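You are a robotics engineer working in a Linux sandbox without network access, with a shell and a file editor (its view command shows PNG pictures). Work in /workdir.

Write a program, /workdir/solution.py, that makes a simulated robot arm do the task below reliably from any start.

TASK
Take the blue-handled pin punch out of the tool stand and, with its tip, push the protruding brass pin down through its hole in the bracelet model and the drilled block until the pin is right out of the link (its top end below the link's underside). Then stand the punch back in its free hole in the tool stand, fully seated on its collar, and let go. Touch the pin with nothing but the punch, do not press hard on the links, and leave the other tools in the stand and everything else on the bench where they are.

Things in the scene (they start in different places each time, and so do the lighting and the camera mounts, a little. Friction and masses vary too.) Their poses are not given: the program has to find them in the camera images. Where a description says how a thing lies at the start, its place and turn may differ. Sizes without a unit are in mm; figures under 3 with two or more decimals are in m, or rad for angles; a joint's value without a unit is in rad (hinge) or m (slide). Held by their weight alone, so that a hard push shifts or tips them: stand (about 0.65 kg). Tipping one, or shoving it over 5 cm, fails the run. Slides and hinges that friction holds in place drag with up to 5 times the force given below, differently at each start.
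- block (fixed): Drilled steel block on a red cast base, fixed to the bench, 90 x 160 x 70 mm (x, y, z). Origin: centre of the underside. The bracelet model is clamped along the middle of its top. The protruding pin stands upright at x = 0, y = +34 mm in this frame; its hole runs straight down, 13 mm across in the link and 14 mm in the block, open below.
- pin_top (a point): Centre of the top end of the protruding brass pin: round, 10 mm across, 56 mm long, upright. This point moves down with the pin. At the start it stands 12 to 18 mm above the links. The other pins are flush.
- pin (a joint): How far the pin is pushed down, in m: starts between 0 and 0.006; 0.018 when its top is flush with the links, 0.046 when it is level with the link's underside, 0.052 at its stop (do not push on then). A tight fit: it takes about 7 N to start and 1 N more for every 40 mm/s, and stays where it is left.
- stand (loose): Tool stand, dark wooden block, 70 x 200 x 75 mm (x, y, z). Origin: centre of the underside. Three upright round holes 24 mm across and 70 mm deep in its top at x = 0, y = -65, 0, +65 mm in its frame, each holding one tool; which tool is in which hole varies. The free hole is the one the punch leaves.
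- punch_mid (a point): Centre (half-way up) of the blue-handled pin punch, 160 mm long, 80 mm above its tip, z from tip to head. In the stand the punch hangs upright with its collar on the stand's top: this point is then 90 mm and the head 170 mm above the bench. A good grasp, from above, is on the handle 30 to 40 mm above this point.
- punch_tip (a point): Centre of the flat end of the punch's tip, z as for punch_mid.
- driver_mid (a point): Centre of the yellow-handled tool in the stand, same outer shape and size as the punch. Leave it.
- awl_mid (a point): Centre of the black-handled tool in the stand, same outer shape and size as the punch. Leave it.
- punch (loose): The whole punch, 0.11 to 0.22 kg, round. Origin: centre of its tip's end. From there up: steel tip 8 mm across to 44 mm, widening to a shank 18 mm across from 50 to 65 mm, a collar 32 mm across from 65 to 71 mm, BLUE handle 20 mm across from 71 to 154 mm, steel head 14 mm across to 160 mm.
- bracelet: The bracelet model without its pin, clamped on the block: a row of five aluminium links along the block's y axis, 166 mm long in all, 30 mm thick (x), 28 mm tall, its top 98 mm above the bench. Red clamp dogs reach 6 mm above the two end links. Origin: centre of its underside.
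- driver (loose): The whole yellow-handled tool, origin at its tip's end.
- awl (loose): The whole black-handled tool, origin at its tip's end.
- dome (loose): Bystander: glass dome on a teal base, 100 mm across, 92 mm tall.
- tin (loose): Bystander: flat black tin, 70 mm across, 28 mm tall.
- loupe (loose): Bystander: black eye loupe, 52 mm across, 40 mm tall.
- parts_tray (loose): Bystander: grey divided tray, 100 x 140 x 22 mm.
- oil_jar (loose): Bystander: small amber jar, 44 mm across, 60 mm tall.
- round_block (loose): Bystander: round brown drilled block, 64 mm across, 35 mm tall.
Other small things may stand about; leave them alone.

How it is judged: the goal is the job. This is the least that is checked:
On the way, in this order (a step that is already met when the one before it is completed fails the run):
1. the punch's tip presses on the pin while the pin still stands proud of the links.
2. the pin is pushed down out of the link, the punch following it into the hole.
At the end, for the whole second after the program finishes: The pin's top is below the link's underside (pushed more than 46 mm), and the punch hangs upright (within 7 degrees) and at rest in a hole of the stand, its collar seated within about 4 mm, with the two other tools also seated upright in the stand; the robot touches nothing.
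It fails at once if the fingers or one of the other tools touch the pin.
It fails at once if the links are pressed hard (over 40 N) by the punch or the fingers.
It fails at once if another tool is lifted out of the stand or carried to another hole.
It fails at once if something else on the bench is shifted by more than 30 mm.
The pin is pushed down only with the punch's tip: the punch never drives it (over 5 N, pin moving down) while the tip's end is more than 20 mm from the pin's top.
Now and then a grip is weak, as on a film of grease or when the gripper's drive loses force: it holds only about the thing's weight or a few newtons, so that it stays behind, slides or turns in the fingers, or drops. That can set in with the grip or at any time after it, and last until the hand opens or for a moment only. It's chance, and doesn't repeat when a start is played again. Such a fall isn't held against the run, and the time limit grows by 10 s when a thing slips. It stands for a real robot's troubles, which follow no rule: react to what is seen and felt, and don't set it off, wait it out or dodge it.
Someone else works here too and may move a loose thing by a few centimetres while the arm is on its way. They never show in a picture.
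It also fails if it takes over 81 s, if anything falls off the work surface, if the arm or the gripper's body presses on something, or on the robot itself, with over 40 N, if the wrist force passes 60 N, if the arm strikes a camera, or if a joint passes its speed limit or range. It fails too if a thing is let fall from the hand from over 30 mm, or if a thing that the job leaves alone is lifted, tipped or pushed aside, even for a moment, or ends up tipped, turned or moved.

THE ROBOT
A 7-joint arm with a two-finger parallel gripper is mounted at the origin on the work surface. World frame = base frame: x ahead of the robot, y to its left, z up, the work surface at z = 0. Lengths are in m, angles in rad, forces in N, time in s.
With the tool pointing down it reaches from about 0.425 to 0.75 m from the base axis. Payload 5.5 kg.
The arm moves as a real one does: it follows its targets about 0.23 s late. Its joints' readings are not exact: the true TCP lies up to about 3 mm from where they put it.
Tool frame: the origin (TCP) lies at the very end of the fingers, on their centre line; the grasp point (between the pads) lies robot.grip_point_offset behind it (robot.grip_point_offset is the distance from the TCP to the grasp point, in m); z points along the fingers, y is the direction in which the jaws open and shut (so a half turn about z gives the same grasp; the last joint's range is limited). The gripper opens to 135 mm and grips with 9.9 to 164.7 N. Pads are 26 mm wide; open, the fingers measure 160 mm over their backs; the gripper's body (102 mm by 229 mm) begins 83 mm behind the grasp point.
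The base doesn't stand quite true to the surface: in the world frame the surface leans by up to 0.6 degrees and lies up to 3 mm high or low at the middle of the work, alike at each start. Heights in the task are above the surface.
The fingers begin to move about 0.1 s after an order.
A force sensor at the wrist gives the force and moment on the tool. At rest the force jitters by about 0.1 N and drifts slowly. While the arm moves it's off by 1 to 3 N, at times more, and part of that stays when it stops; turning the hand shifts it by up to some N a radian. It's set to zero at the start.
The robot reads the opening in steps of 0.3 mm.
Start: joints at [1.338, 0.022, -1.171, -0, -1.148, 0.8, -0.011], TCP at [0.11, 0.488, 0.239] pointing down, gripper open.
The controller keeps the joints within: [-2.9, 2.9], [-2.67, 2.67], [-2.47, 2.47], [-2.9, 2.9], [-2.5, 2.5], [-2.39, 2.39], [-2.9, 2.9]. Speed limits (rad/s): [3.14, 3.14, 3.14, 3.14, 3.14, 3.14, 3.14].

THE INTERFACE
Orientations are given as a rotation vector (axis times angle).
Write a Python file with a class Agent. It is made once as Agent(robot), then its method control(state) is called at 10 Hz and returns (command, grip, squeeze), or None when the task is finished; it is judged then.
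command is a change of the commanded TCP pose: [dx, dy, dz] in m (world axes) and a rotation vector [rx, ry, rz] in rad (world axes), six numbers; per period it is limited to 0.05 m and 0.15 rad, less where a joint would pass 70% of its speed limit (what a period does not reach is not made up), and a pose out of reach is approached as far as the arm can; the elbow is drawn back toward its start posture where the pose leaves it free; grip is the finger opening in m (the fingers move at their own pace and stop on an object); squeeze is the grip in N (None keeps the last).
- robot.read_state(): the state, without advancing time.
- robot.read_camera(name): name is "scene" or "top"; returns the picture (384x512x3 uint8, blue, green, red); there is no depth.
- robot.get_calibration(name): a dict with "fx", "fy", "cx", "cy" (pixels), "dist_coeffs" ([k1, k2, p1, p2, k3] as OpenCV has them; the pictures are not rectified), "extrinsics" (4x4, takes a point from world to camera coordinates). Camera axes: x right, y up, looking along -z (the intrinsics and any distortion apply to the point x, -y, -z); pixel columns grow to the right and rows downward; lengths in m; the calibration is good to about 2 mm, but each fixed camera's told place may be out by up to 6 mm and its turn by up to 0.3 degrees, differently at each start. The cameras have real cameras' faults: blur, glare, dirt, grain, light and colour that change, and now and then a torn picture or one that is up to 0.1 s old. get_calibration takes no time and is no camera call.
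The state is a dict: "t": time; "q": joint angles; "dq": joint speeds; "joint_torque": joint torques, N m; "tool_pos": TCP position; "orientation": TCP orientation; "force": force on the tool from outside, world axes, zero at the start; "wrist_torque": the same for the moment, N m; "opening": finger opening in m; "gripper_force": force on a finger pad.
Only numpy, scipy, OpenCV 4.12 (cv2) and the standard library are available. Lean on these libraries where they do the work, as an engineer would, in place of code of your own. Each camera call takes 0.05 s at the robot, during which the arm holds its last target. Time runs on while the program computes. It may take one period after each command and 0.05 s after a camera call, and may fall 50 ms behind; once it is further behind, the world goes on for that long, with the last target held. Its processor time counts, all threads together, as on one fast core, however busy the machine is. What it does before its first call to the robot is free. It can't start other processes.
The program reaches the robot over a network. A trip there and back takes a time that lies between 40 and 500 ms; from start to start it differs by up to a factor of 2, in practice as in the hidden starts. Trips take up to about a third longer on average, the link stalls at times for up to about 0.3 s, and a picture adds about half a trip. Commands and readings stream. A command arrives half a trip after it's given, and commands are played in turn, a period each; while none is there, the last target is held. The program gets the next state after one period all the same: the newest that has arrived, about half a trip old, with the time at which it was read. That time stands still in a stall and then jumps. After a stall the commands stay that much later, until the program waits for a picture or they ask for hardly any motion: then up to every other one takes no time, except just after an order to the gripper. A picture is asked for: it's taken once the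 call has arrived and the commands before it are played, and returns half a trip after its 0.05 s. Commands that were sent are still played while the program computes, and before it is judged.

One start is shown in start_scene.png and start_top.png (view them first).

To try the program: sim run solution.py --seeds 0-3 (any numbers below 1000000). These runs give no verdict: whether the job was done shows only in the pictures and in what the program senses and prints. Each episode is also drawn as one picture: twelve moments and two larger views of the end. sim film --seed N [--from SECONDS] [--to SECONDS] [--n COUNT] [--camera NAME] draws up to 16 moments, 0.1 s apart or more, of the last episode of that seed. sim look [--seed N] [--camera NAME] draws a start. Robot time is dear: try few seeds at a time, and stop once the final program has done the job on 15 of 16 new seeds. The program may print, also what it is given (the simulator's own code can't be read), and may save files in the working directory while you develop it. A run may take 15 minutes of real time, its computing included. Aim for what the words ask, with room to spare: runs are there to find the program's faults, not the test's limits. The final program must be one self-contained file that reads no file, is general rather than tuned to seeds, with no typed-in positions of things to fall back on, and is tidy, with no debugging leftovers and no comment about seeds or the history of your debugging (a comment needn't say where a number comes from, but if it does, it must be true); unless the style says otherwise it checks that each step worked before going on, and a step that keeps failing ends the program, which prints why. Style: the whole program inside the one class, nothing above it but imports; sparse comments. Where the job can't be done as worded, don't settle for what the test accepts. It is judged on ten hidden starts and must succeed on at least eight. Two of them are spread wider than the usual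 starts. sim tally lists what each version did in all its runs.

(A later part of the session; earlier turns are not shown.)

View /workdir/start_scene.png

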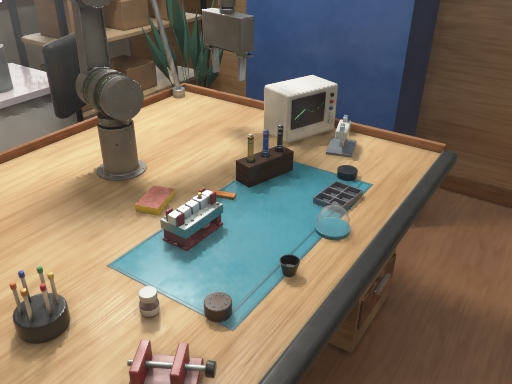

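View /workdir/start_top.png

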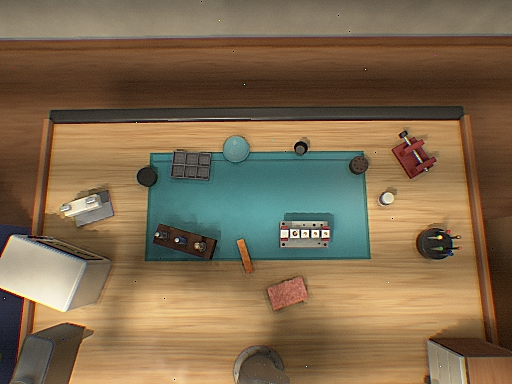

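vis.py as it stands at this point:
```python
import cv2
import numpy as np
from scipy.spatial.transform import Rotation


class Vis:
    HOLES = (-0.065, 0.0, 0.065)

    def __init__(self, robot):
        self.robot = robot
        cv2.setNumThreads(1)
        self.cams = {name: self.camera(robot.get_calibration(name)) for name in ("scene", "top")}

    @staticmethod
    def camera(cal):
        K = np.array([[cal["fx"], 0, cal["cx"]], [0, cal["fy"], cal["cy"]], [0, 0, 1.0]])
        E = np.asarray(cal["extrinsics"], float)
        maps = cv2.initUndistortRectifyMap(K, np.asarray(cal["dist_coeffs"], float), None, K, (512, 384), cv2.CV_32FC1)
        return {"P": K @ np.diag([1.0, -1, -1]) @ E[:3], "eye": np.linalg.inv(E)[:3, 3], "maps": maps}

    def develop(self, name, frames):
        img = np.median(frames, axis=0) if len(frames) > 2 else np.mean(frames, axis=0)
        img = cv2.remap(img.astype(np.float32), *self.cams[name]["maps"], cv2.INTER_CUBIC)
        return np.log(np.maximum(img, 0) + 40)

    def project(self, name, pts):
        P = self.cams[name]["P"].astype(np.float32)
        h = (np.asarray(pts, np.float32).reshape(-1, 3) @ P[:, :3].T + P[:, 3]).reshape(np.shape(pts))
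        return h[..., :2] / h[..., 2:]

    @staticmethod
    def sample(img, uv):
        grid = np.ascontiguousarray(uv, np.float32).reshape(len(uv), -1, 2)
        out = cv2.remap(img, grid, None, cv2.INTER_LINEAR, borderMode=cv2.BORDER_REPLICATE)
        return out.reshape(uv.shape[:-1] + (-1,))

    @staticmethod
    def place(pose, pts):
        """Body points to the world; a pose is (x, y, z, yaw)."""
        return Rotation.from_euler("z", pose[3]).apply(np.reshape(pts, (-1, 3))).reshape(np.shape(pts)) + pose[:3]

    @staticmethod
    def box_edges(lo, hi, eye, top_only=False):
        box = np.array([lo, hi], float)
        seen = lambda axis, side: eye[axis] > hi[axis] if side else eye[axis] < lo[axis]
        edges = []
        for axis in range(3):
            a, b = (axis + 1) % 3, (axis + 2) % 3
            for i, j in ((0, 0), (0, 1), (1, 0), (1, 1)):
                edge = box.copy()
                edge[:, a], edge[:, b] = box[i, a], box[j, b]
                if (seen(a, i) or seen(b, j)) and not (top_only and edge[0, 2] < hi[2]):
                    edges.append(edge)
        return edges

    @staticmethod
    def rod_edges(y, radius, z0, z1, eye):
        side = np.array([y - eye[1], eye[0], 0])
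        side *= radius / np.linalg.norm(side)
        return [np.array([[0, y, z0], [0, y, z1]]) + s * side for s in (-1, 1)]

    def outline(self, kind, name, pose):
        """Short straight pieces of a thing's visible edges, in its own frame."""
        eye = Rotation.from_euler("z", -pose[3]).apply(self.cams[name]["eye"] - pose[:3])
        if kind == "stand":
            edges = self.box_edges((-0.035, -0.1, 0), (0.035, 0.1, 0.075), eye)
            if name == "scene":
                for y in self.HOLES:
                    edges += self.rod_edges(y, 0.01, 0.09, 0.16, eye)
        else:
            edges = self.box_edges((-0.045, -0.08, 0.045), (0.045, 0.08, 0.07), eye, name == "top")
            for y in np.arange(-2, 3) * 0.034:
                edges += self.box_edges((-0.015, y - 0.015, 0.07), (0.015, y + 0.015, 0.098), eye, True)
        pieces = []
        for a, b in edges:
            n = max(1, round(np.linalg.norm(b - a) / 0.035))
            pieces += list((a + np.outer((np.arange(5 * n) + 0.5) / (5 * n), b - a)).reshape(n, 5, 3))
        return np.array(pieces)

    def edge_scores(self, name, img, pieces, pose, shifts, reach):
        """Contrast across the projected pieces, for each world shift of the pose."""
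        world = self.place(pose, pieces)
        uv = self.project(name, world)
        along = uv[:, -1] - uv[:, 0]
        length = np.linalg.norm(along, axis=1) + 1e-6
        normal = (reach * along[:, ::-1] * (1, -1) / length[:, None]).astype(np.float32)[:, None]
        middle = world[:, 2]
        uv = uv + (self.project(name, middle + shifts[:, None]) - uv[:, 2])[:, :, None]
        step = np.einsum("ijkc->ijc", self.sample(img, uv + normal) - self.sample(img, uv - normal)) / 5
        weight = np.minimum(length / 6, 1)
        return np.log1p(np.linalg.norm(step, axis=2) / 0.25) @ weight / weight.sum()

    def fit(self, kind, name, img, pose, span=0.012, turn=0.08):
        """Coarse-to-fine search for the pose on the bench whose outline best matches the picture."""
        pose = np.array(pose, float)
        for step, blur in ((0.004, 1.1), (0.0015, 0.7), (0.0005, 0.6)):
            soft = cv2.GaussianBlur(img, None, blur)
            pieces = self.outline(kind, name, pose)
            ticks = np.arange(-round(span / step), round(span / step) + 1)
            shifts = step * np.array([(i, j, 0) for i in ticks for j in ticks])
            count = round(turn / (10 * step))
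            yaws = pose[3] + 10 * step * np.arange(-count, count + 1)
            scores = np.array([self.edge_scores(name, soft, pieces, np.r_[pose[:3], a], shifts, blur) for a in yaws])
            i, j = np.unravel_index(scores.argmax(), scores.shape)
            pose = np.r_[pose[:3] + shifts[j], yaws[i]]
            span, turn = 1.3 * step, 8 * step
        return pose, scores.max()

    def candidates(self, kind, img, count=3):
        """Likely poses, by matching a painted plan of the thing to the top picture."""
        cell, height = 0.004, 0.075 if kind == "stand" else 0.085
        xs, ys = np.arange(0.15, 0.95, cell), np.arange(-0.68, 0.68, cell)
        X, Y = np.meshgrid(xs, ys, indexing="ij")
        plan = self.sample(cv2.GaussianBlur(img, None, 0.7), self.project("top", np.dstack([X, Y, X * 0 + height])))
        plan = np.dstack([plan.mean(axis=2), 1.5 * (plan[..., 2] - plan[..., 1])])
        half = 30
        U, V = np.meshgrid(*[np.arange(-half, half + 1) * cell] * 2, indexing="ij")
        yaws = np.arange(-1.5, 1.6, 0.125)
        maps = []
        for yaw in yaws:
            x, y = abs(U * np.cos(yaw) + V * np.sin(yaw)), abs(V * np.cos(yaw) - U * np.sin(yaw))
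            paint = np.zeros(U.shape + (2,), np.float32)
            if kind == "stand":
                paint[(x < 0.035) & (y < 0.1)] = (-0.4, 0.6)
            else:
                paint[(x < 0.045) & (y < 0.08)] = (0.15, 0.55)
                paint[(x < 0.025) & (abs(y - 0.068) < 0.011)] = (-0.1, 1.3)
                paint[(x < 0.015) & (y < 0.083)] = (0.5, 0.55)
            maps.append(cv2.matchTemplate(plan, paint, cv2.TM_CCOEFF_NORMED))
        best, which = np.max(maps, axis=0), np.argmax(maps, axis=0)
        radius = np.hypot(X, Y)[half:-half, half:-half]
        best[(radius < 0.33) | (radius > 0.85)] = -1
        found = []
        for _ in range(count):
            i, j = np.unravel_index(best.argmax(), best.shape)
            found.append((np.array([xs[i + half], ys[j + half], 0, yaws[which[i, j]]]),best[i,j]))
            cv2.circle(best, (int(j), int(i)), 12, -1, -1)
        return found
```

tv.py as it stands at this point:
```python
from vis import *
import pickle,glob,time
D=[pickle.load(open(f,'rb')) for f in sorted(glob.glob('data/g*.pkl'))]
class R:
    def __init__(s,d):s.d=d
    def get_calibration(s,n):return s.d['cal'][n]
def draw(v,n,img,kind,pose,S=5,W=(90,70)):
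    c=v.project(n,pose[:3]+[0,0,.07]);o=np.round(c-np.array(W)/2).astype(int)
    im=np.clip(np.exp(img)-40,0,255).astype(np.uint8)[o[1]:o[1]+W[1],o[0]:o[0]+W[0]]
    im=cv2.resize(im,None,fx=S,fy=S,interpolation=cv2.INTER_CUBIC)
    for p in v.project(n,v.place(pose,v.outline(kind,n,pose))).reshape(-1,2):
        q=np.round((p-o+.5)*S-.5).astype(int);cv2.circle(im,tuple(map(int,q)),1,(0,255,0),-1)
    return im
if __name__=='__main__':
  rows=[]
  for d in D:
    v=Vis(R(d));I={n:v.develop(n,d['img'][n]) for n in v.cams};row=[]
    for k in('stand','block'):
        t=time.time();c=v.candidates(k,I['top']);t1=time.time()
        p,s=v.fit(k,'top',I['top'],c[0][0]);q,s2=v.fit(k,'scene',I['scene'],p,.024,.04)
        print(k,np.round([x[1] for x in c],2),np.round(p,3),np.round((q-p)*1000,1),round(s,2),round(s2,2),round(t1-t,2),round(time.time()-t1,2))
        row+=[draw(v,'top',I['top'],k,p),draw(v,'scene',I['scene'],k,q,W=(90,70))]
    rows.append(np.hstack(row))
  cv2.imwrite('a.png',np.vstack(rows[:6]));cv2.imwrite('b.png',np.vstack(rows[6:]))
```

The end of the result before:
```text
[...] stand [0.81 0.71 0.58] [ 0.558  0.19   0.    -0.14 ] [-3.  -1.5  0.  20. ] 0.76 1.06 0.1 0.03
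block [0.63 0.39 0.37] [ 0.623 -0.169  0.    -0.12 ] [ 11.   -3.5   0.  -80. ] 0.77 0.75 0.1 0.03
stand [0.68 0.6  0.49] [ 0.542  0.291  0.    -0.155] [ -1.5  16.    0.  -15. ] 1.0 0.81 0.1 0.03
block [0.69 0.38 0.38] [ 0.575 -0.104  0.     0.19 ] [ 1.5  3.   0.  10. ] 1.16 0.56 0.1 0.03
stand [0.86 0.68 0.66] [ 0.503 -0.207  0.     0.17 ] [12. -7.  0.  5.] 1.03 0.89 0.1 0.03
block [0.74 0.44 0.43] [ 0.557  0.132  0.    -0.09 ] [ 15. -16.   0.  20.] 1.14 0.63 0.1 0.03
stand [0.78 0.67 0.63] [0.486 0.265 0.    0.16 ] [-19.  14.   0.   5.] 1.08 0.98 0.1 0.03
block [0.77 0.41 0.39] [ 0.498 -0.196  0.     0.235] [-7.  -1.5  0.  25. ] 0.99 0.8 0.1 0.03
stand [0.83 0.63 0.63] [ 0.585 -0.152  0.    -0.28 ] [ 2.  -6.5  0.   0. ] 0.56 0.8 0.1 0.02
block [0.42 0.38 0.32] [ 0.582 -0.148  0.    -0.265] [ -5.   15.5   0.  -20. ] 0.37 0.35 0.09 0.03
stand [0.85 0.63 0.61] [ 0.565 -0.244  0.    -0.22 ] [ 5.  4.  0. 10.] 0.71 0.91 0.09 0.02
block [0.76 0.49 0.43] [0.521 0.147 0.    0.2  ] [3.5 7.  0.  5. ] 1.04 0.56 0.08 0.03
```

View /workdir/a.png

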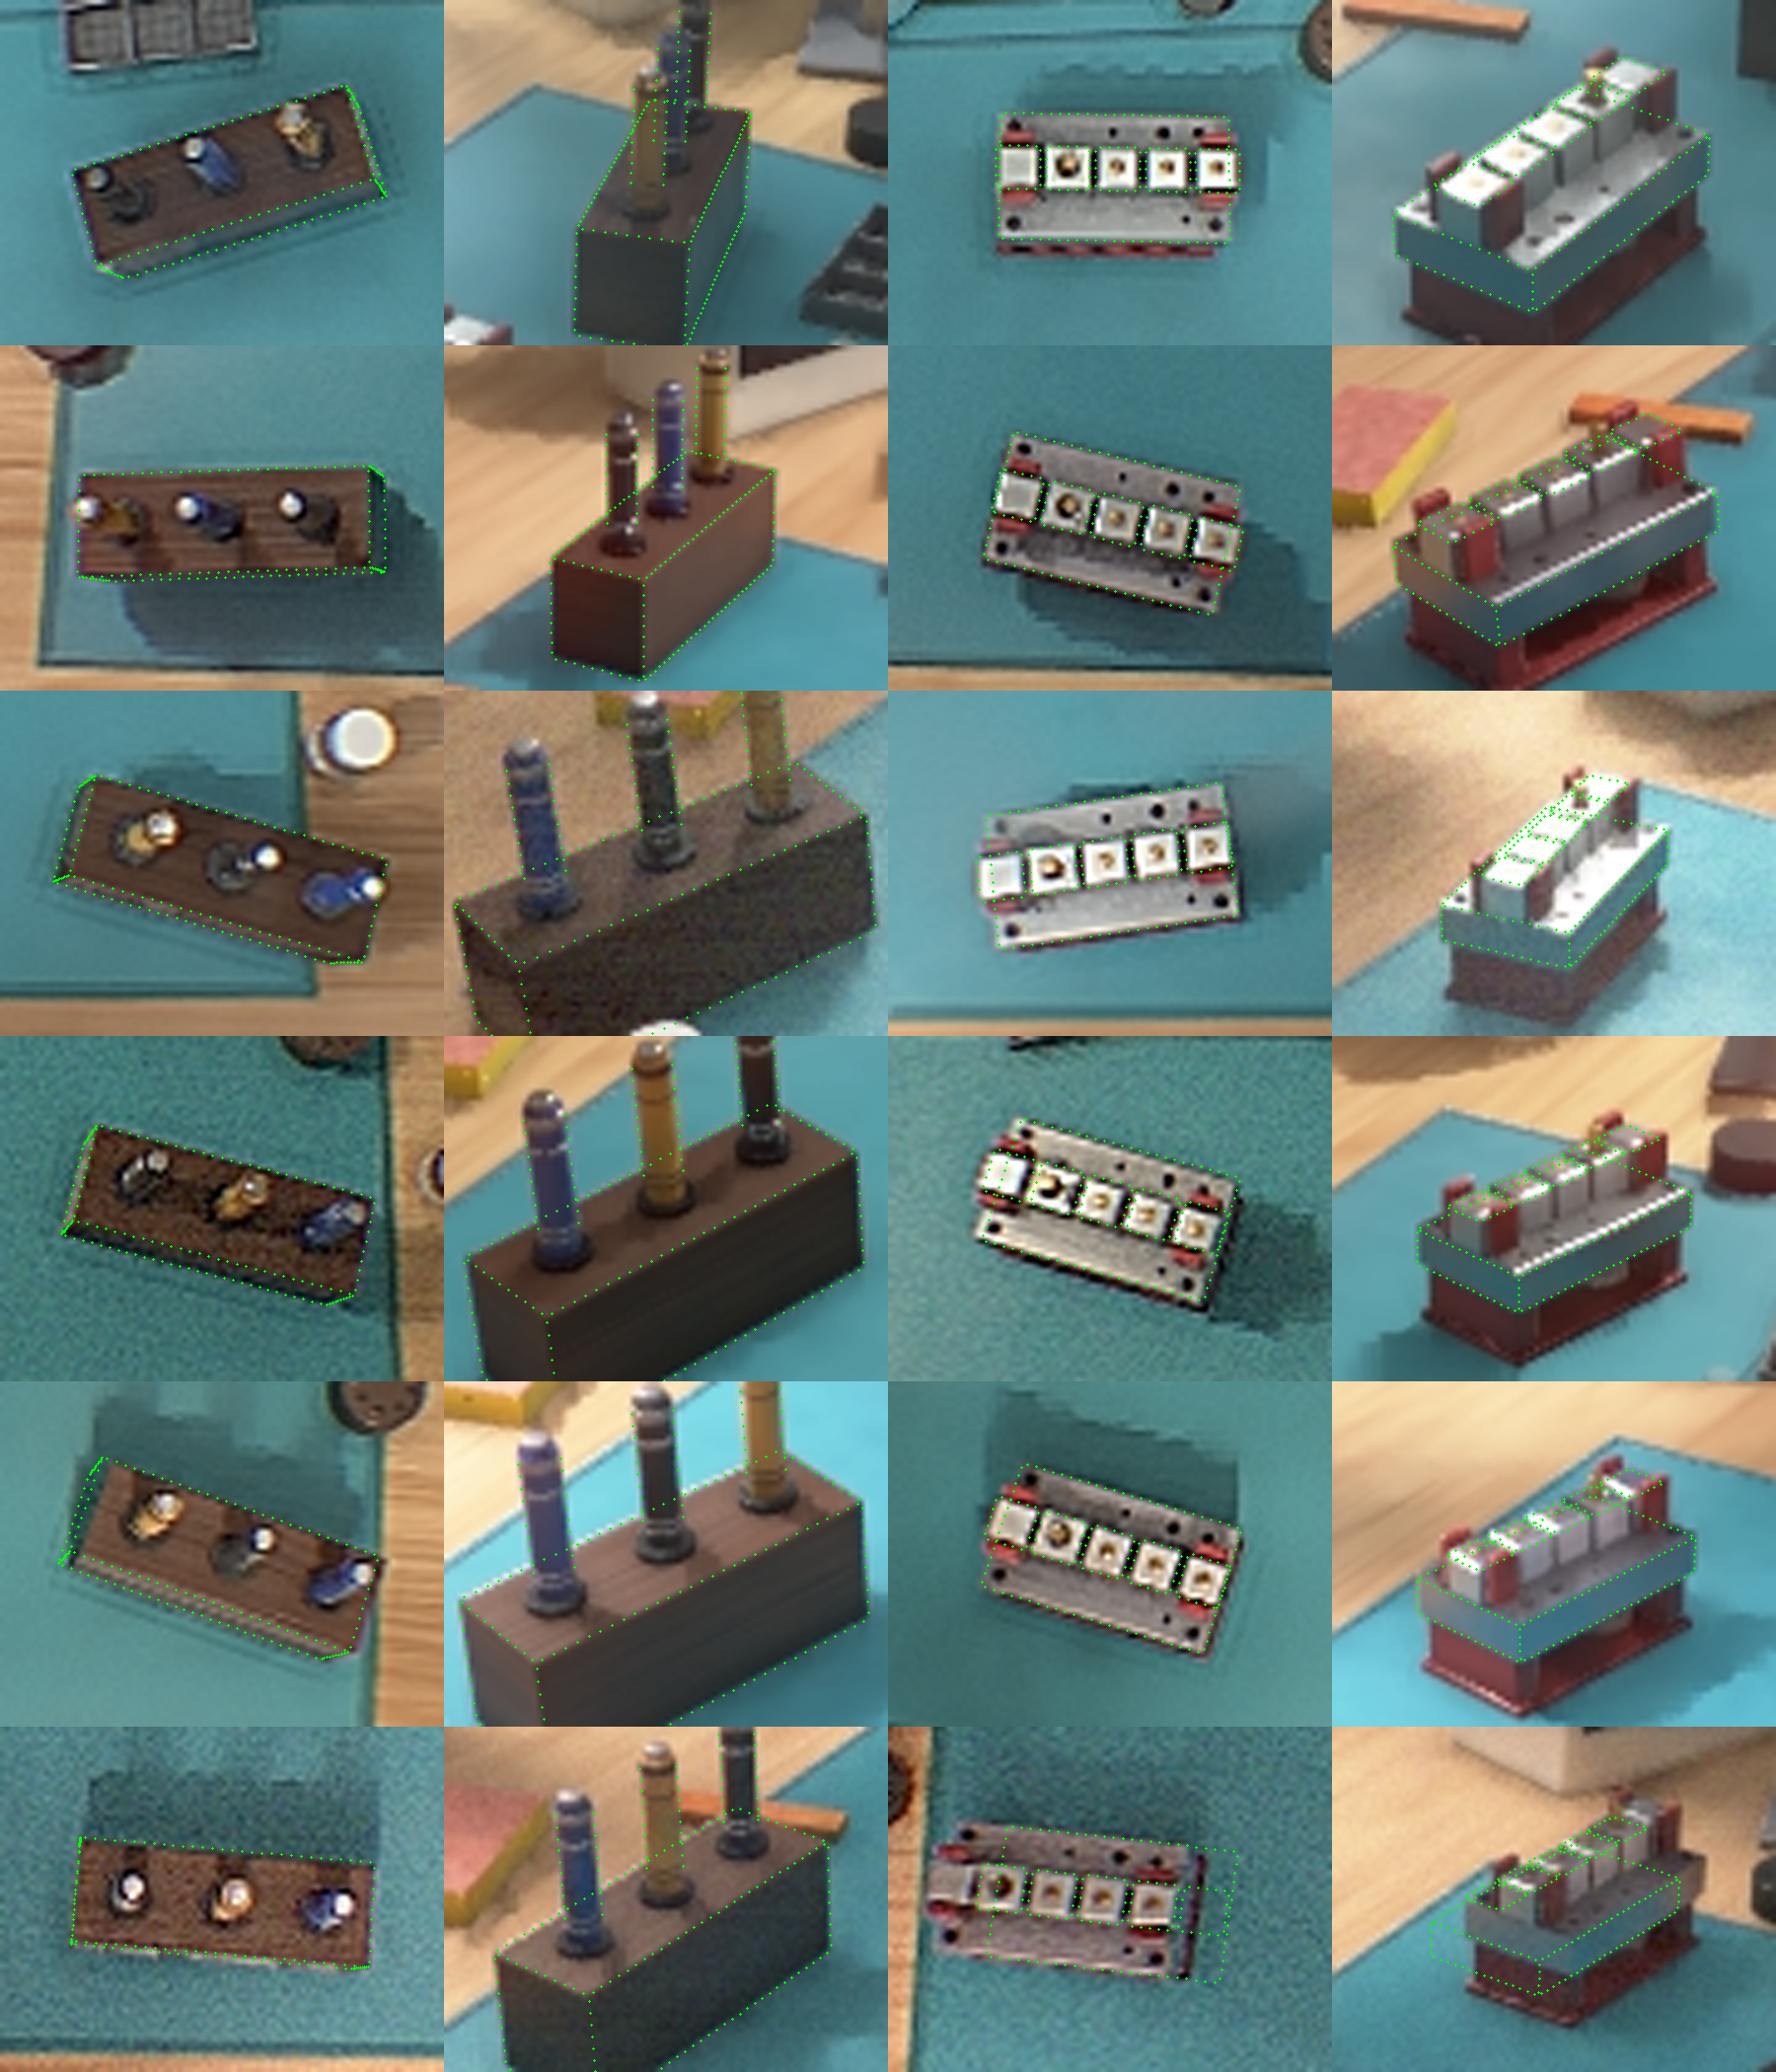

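```bash
cd /workdir; python3 - <<'E'
s=open('vis.py').read()
i=s.index('    def candidates')
s=s[:i]+'''    def candidates(self, kind, img, count=4):
        """Likely poses, by matching a painted plan of the thing to the top picture."""
        cell = 0.004
        height, nx, ny = (0.075, 12, 28) if kind == "stand" else (0.09, 12, 22)
        x, y = np.abs(np.mgrid[-nx:nx + 1, -ny:ny + 1] * cell)
        paint = np.zeros(x.shape + (2,), np.float32)
        if kind == "stand":
            paint[(x < 0.035) & (y < 0.1)] = (-0.4, 0.4)
        else:
            paint[(x < 0.045) & (y < 0.08)] = (0.1, 0.3)
            paint[(x < 0.025) & (abs(y - 0.068) < 0.011)] = (-0.2, 1.3)
            paint[(x < 0.015) & (y < 0.083)] = (0.5, 0.3)
        soft = cv2.GaussianBlur(img, None, 0.7)
        features = np.dstack([soft.mean(axis=2), 1.5 * (soft[..., 2] - soft[..., 1])])
        X, Y = np.mgrid[-150:150, -170:170] * cell
        peaks = []
        for yaw in np.arange(-1.5, 1.6, 0.125):
            c, s = np.cos(yaw), np.sin(yaw)
            world = np.dstack([0.55 + c * X - s * Y, s * X + c * Y, np.full_like(X, height)])
            match = cv2.matchTemplate(self.sample(features, self.project("top", world)), paint, cv2.TM_CCOEFF_NORMED)
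            world = world[nx:-nx, ny:-ny]
            match[(abs(np.hypot(world[..., 0], world[..., 1]) - 0.59) > 0.23) | (world[..., 0] < 0.2)] = -1
            for _ in range(count):
                _, value, _, (j, i) = cv2.minMaxLoc(match)
                peaks.append((value, np.r_[world[i, j, :2], 0, yaw]))
                cv2.circle(match, (j, i), 8, -1, -1)
        found = []
        for value, pose in sorted(peaks, key=lambda peak: -peak[0]):
            if len(found) < count and all(np.linalg.norm(pose[:2] - other[:2]) > 0.03 for _, other in found):
                found.append((value, pose))
        return found

    def locate(self, kind, imgs):
        """The thing's pose as each camera has it, and the weaker of the two fits' scores."""
        best = None
        for match, guess in self.candidates(kind, imgs["top"]):
            top, top_score = self.fit(kind, "top", imgs["top"], guess, 0.016, 0.12)
            scene, scene_score = self.fit(kind, "scene", imgs["scene"], top, 0.028, 0.04)
            total = match + top_score + scene_score
            self.dbg.append(round(float(total),2))
            if best is None or total > best[0]:
                best = total, top, scene
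        return best

    def blueness(self, imgs, poses):
        """How blue the handle in each hole looks."""
        total = np.zeros(3)
        axes = np.array([[(0, y, z) for z in np.linspace(0.085, 0.16, 16)] for y in self.HOLES])
        for name, img in imgs.items():
            b, g, r = np.moveaxis(self.sample(img, self.project(name, self.place(poses[name], axes))), 2, 0)
            total += np.percentile(b - (g + r) / 2, 70, axis=1)
        return total
'''
open('vis.py','w').write(s)
s=open('tv.py').read()
i=s.index("        t=time.time()");j=s.index("        row+=")
s=s[:i]+'''        t=time.time();v.dbg=[];s,p,q=v.locate(k,I)
        print(k,v.dbg,np.round(p,3),np.round((q-p)*1000,1),round(time.time()-t,2),v.blueness(I,{'top':p,'scene':q}).round(2) if k=='stand' else '')
'''+s[j:]
open('tv.py','w').write(s)
E
python3 tv.py
```

View /workdir/b.png

```text
stand [2.12, 1.64, 1.57, 0.73] [0.589 0.203 0.    0.265] [ 5.5 -8.5  0.  10. ] 0.51 [-0.44  0.48  0.07]
block [2.34, 1.62, 0.49, 0.82] [ 0.608 -0.144  0.    -0.065] [  9.5 -14.5   0.   20. ] 0.45 
stand [2.2, 1.93, 1.29, 1.07] [0.474 0.252 0.    0.055] [-2.5 -1.   0.  10. ] 0.49 [-0.07  0.48 -0.77]
block [2.23, 0.68, 0.71, 0.97] [ 0.472 -0.168  0.    -0.22 ] [ 6. -5.  0. 35.] 0.46 
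stand [2.15, 1.35, 1.25, 1.79] [ 0.459 -0.324  0.    -0.295] [-14.5   6.5   0.   -5. ] 0.43 [ 0.75  0.06 -0.45]
block [2.06, 0.87, 0.83, 0.8] [0.477 0.14  0.    0.12 ] [-17.  17.   0.  15.] 0.4 
stand [2.56, 2.15, 2.1, 0.72] [ 0.559 -0.259  0.    -0.245] [-7.   2.5  0.  10. ] 0.4 [ 0.49 -0.91 -0.17]
block [2.19, 0.59, 0.51, 0.79] [ 0.592  0.183  0.    -0.285] [-7.5  6.   0.  30. ] 0.41 
stand [2.18, 1.96, 1.21, 1.43] [ 0.537 -0.277  0.    -0.265] [-3.   2.5  0.  15. ] 0.4 [ 0.55  0.08 -0.56]
block [2.29, 0.49, 0.85, 0.84] [ 0.504  0.107  0.    -0.2  ] [-5.  6.  0. 10.] 0.41 
stand [2.34, 1.99, 1.91, 1.18] [ 0.473 -0.153  0.    -0.075] [-2.  3.  0. 10.] 0.42 [ 0.6  -0.37  0.01]
block [2.0, 1.02, 0.77, 0.49] [ 0.513  0.273  0.    -0.1  ] [ 1.  7.  0. -5.] 0.4 
stand [2.49, 2.22, 1.13, 1.35] [ 0.558  0.19   0.    -0.14 ] [-3.  -1.5  0.  20. ] 0.41 [ 0.13 -0.49  0.64]
block [2.48, 1.06, 1.76, 0.69] [ 0.631 -0.168  0.    -0.28 ] [ 3.5 -6.   0.  10. ] 0.4 
stand [2.52, 2.4, 1.79, 1.2] [ 0.542  0.293  0.    -0.155] [ -2.   13.5   0.  -15. ] 0.42 [-0.03  0.62 -0.71]
block [2.24, 0.66, 0.67, 0.65] [ 0.575 -0.105  0.     0.19 ] [ 1.5  3.   0.  10. ] 0.4 
stand [2.59, 2.2, 2.42, 1.31] [ 0.503 -0.207  0.     0.17 ] [12. -7.  0.  5.] 0.41 [-0.62  0.09  0.76]
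block [2.3, 0.56, 0.99, 0.52] [ 0.557  0.132  0.    -0.09 ] [ 15. -16.   0.  20.] 0.39 
stand [2.75, 1.15, 2.54, 1.35] [0.486 0.265 0.    0.16 ] [-19.  14.   0.   5.] 0.39 [-0.56  0.62  0.05]
block [2.31, 0.48, 1.01, 0.88] [ 0.498 -0.196  0.     0.24 ] [-7.5  0.   0.  25. ] 0.38 
stand [2.02, 0.88, 0.81, 1.73] [ 0.584 -0.152  0.    -0.28 ] [ 2.5 -6.5  0.   5. ] 0.4 [ 0.56 -0.04 -0.69]
block [1.97, 0.79, 0.85, 0.81] [ 0.585  0.289  0.    -0.235] [ 2.  -8.5  0.  15. ] 0.39 
stand [2.31, 0.92, 1.91, 0.68] [ 0.565 -0.245  0.    -0.22 ] [ 4.5  4.5  0.  10. ] 0.4 [-0.63  0.04  0.54]
block [2.13, 0.88, 0.95, 0.93] [0.521 0.147 0.    0.2  ] [ 3.5  7.5  0.  10. ] 0.42
```

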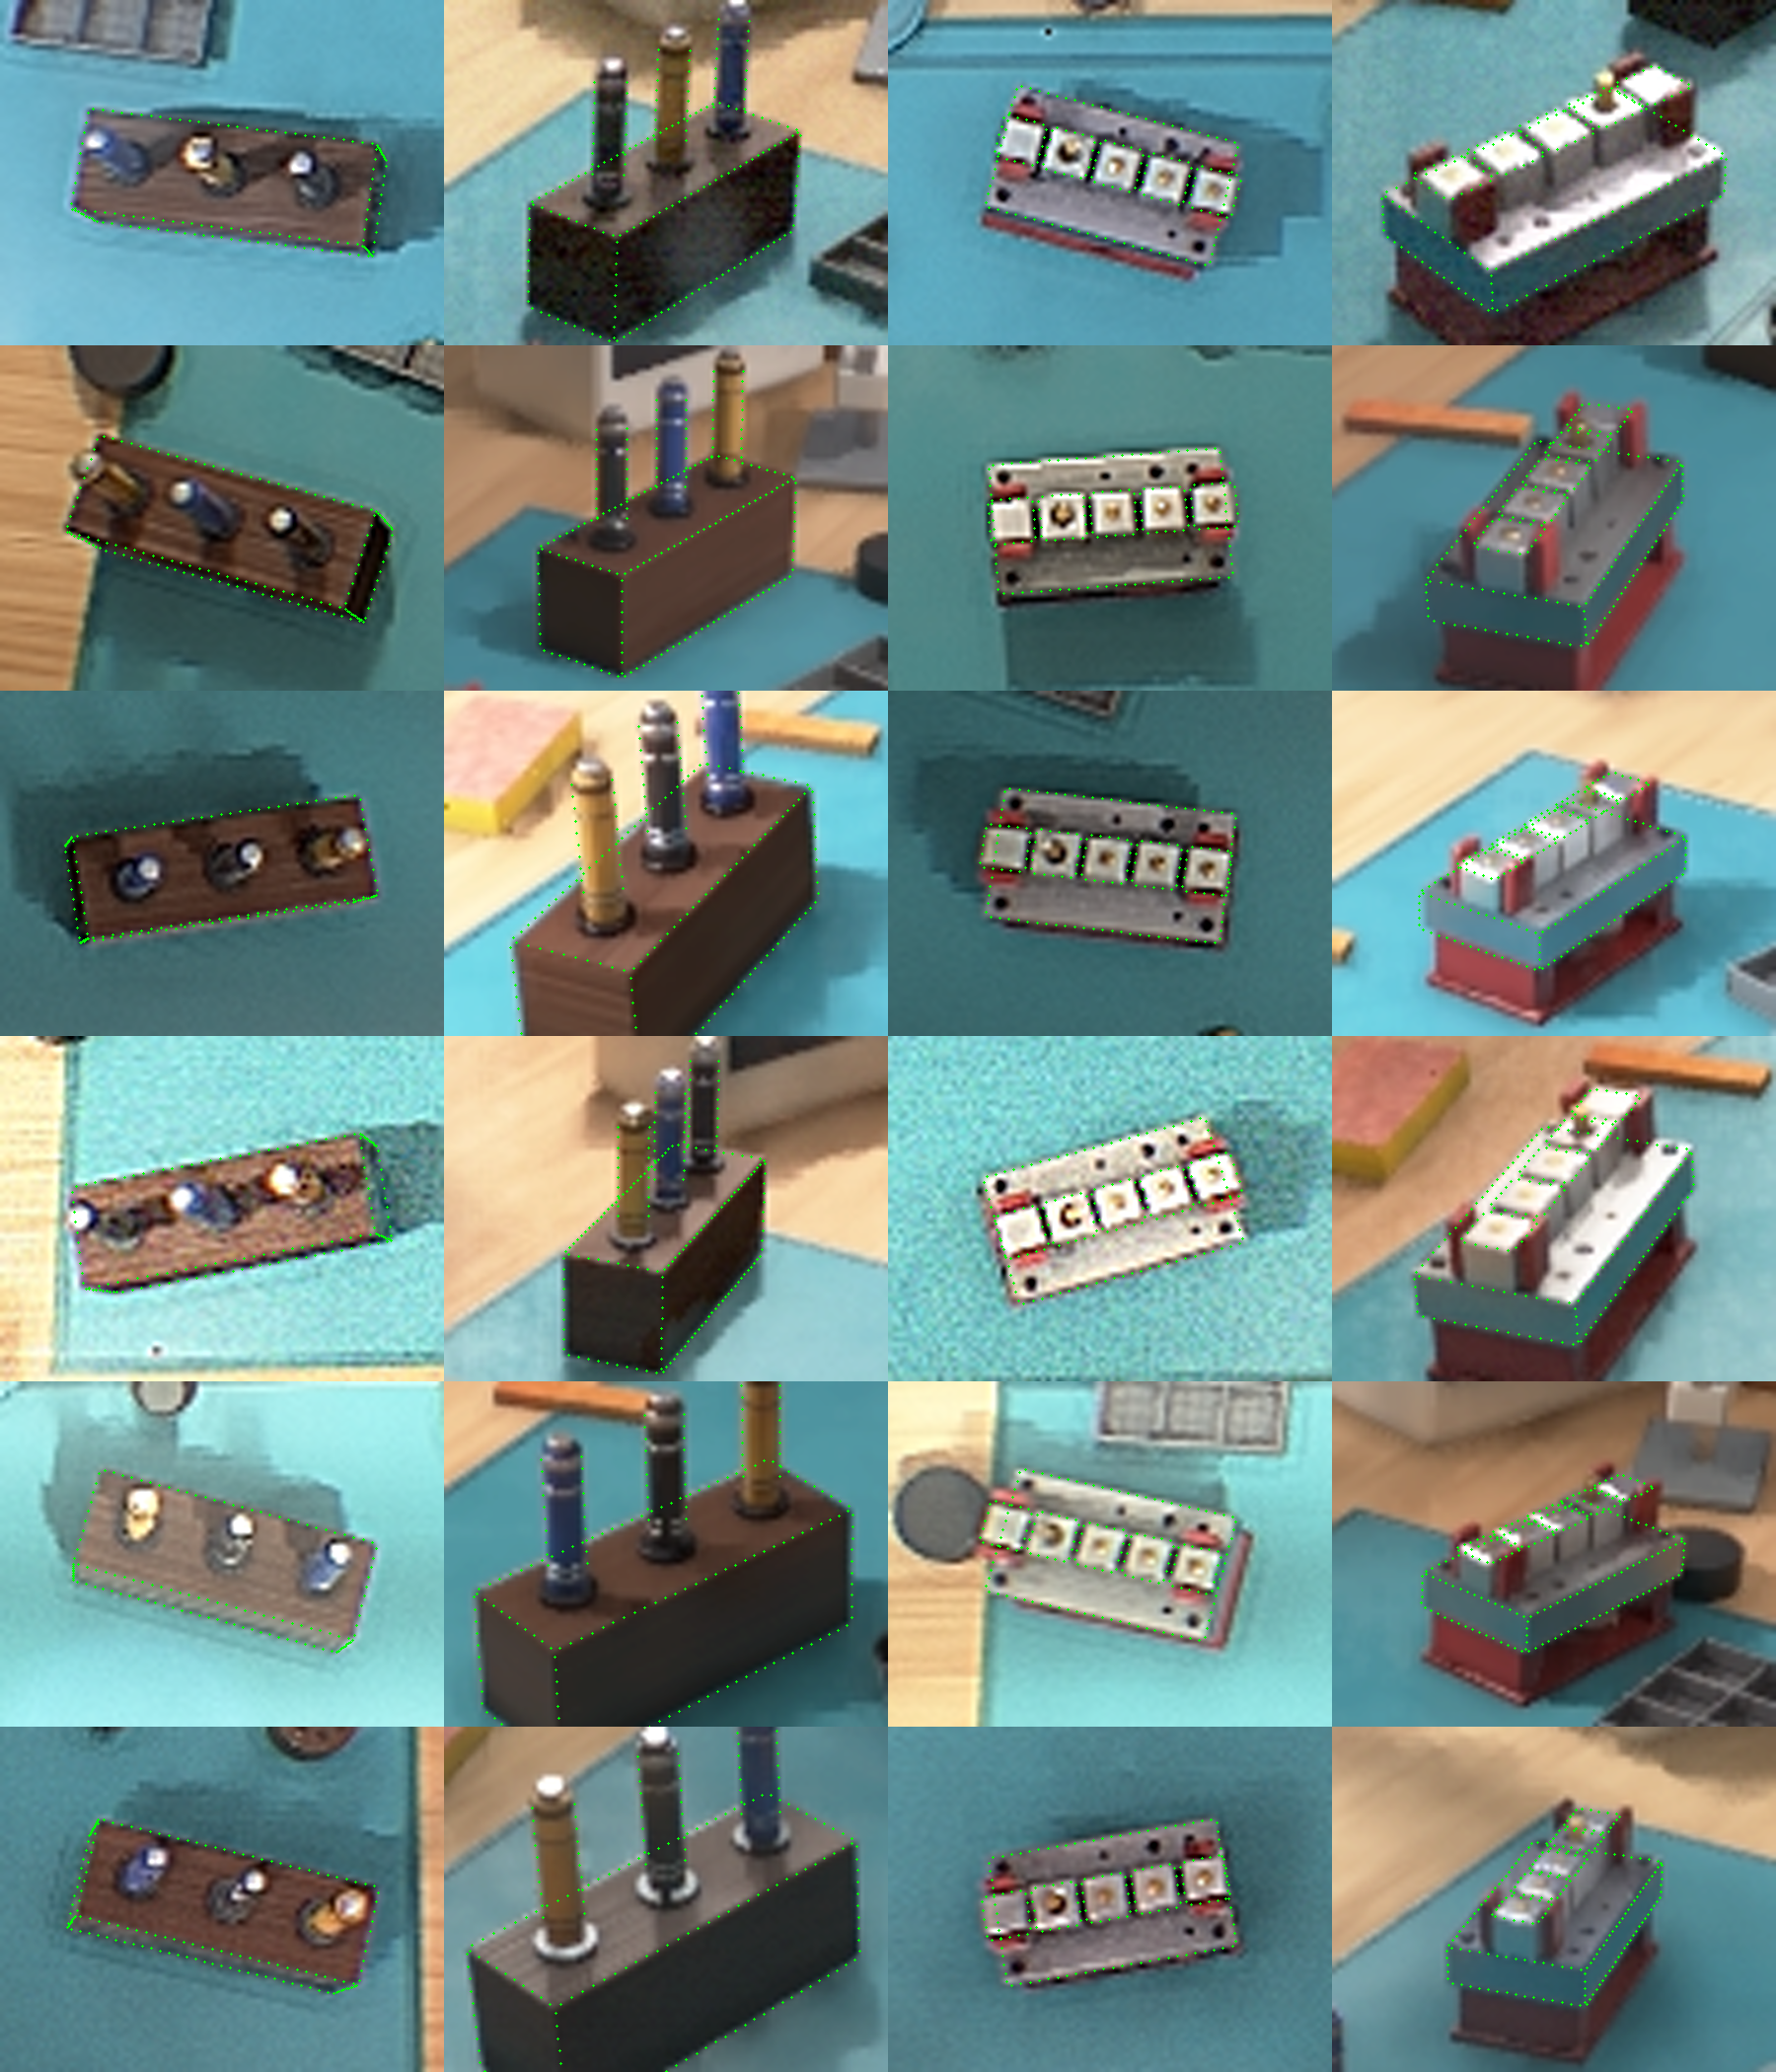

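```bash
cd /workdir; mkdir -p log; python3 - <<'E'
s=open('vis.py').read().replace('class Vis:','import pickle,time\nclass Agent:').replace('        cv2.setNumThreads(1)','        cv2.setNumThreads(1)\n        self.dbg=[];self.log=[];self.pics=[];self.plan=self.job();self.tag="";self.grip=0.07;self.squeeze=100.')
s+='''
    def control(self, state):
        self.state=state
        if not self.log:
            self.pos=state['tool_pos'].copy();self.rot=Rotation.from_rotvec(state['orientation'])
        try: cmd=next(self.plan)
        except StopIteration:
            pickle.dump(dict(log=self.log,pics=self.pics,cal={n:self.robot.get_calibration(n) for n in self.cams}),open('/workdir/log/e%d.pkl'%time.time_ns(),'wb'));return None
        self.log.append(dict(state,cmd=self.pos.copy(),tag=self.tag))
        return cmd,self.grip,self.squeeze
    def step(self,pos=None,rot=None):
        pos=self.pos if pos is None else np.array(pos,float);rot=self.rot if rot is None else rot
        c=np.r_[pos-self.pos,(rot*self.rot.inv()).as_rotvec()];self.pos,self.rot=pos,rot
        return c
    def wait(self,n):
        for _ in range(n): yield self.step()
    def move(self,goal,yaw=None,speed=.25):
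        p0,r0=self.pos,self.rot
        turn=np.zeros(3) if yaw is None else (Rotation.from_euler('xz',[np.pi,yaw])*r0.inv()).as_rotvec()
        d=np.linalg.norm(goal-p0)
        n=int(np.ceil(10*max(1.57*d/speed,np.sqrt(5*d/.8),1.57*np.linalg.norm(turn)/1.)))
        for i in range(1,n+1):
            s=(1-np.cos(np.pi*i/n))/2
            yield self.step(p0+s*(goal-p0),Rotation.from_rotvec(s*turn)*r0)
    def look(self,name,n=2):
        f=[self.robot.read_camera(name) for _ in range(n)]
        self.pics.append((name,self.tag,f,self.robot.read_state()))
        return self.develop(name,f)
    def touch(self,d,dist,speed,lim):
        yield from self.wait(7)
        f0=self.state['force'];p0=self.pos;d=np.array(d,float)
        while (self.pos-p0)@d<dist and -(self.state['force']-f0)@d<lim:
            yield self.step(self.pos+d*speed*.1)
        hit=self.state['tool_pos'].copy()
        yield from self.wait(8)
        print(self.tag,np.round(hit*1000,1),np.round(self.state['force']-f0,1))
        return hit
    def job(self):
        I={n:self.look(n) for n in self.cams}
        _,sp,sq=self.locate('stand',I);_,bp,bq=self.locate('block',I)
        h=self.HOLES[self.blueness(I,{'top':sp,'scene':sq}).argmax()]
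        def fuse(p,q):
            v=(p-np.r_[self.cams['scene']['eye'],0])[:2];v/=np.linalg.norm(v);l=np.array([-v[1],v[0]]);d=(q-p)[:2]
            return np.r_[p[:2]+.15*v*(d@v)+.45*l*(d@l),0,(p[3]+q[3])/2]
        S,B=fuse(sp,sq),fuse(bp,bq);print(S,B,h)
        g=self.place(S,[0,h,0]);Z=np.array([0,0,1.])
        self.tag='go'
        yield from self.move(np.array([.35,.35,.3]))
        yield from self.move(g+.3*Z,S[3]-np.pi/2)
        yield from self.move(g+.2*Z)
        yield from self.wait(6);self.tag='hover';self.look('scene');self.look('top',1)
        yield from self.move(g+.11*Z,speed=.12)
        yield from self.wait(6);self.tag='close';self.look('scene',1)
        self.grip=0
        yield from self.wait(15);self.tag='lift';self.look('scene',1)
        yield from self.move(g+.3*Z,speed=.15)
        yield from self.wait(6);self.tag='up';self.look('scene');self.look('top',1)
        pin=self.place(B,[0,.034,0]);ex=self.place(np.r_[0,0,0,B[3]],[1,0,0]);ey=np.cross(Z,ex)
        yield from self.move(pin+.3*Z-.022*ey)
        yield from self.move(pin+.215*Z-.022*ey)
        yield from self.wait(6);self.tag='z';self.look('scene');self.look('top',1)
        hz=(yield from self.touch(-Z,.03,.005,3))[2]
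        self.tag='m'
        yield from self.move(self.pos+.008*Z)
        xs=[]
        for s in(1,-1):
            self.tag='m'
            yield from self.move(pin+(hz+.006)*Z+s*.032*ex-.025*ey)
            yield from self.move(pin+(hz-.008)*Z+s*.032*ex-.025*ey)
            self.tag='x%d'%s
            xs.append((yield from self.touch(-s*ex,.03,.006,2.5))@ex)
            self.tag='m'
            yield from self.move(self.pos+s*.008*ex)
            yield from self.move(self.pos+.014*Z)
        pin+=ex*(np.mean(xs)-pin@ex);ys=[]
        for s in(-1,1):
            self.tag='m'
            yield from self.move(pin+(hz+.025)*Z+s*.02*ey)
            yield from self.move(pin+(hz+.005)*Z+s*.02*ey)
            self.tag='y%d'%s
            ys.append((yield from self.touch(-s*ey,.025,.006,2.5))@ey)
            self.tag='m'
            yield from self.move(self.pos+s*.008*ey)
            yield from self.move(self.pos+.02*Z)
        pin+=ey*(np.mean(ys)-pin@ey)
        print('widths',xs[0]-xs[1],ys[1]-ys[0],'corr',pin-self.place(B,[0,.034,0]))
        yield from self.move(pin+(hz+.022)*Z)
        yield from self.wait(6);self.tag='push';self.look('scene')
        yield from self.touch(-Z,.058,.008,30)
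        self.look('scene');self.tag='out'
        yield from self.move(pin+(hz+.022)*Z,speed=.06)
'''
open('exp.py','w').write(s)
E
sim run exp.py --seeds 0-2; ls log pics; python3 -c "import matplotlib"
```

```text
seed 0: ran (64.43 s, 1.08 s of it while the program computed)
  peaks (forces smoothed over 0.04 s; joint_speed as a share of its limit): {'wrist_N': 29.24, 'joint_speed': 0.2}
  printed:
    [ 0.45549552 -0.3241067   0.         -0.2975    ] [0.47316292 0.14219464 0.         0.13      ] -0.065
    z [471.8 154.1 201.9] [-5.4 -0.5 30.3]
    x1 [490.2 154.4 194.7] [ 8.2  1.1 -1. ]
    x-1 [453.7 149.3 194.3] [-7.6 -0.2  1.3]
    y-1 [471.1 165.6 208.1] [ 1.7 -9.8  2.1]
    y1 [468.2 182.3 207.5] [-1.9  7.5 -0.3]
    widths 0.03688833315818357 0.016845010482232983 corr [ 0.00032438 -0.00202453  0.        ]
    push [468.  173.8 169.3] [-1.9  1.3 21.2]
seed 1: ran (62.05 s, 1.01 s of it while the program computed)
  peaks (forces smoothed over 0.04 s; joint_speed as a share of its limit): {'wrist_N': 36.65, 'joint_speed': 0.26}
  printed:
    [0.58978193 0.20244469 0.         0.27      ] [ 0.6088449  -0.14622964  0.         -0.055     ] 0.0
    z [ 609.7 -133.4  196. ] [-5.4  0.2 35.6]
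    x1 [ 630.1 -138.6  188.7] [ 7.7 -0.1 -1.4]
    x-1 [ 593.4 -135.6  188.3] [-7.9  0.1  1.6]
    y-1 [ 613.3 -119.   201.6] [-0.2 -9.2 -0.4]
    y1 [ 613.9 -101.5  201.6] [2.1 9.4 1.3]
    widths 0.03686576631804184 0.017489655728972903 corr [0.00252881 0.00204049 0.        ]
    push [ 614.1 -109.8  162. ] [-7.7  1.  37. ]
seed 2: ran (64.47 s, 1.04 s of it while the program computed)
  peaks (forces smoothed over 0.04 s; joint_speed as a share of its limit): {'wrist_N': 35.8, 'joint_speed': 0.18}
  printed:
    [ 0.55755581 -0.25893986  0.         -0.24      ] [ 0.59006371  0.18551003  0.         -0.27      ] -0.065
    z [593.5 196.9 201.1] [-5.2 -0.5 35.7]
    x1 [609.2 190.4 193.8] [ 9.2 -3.9 -2. ]
    x-1 [573.1 199.3 193.5] [-8.4  2.4  2.2]
    y-1 [595.1 209.6 206.6] [-2.4 -8.2  1. ]
    y1 [599.7 225.5 206.7] [ 1.4  7.6 -1.5]
    widths 0.037176611986337205 0.016539160807469755 corr [-0.00170332 -0.00077588  0.        ]
    push [598.  217.9 170.7] [-2.8  0.1 16.5]
seed 0 drawn, picture: /workdir/pics/film_15_0.png
seed 1 drawn, picture: /workdir/pics/film_15_1.png
seed 2 drawn, picture: /workdir/pics/film_15_2.png
3 run
log:
e1799222658917309462.pkl
e1799222659870606494.pkl
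e1799222660765520104.pkl

pics:
film_15_0.png
film_15_1.png
film_15_2.png
look_1.png
look_2.png
Traceback (most recent call last):
  File "<string>", line 1, in <module>
    import matplotlib
ModuleNotFoundError: No module named 'matplotlib'
```

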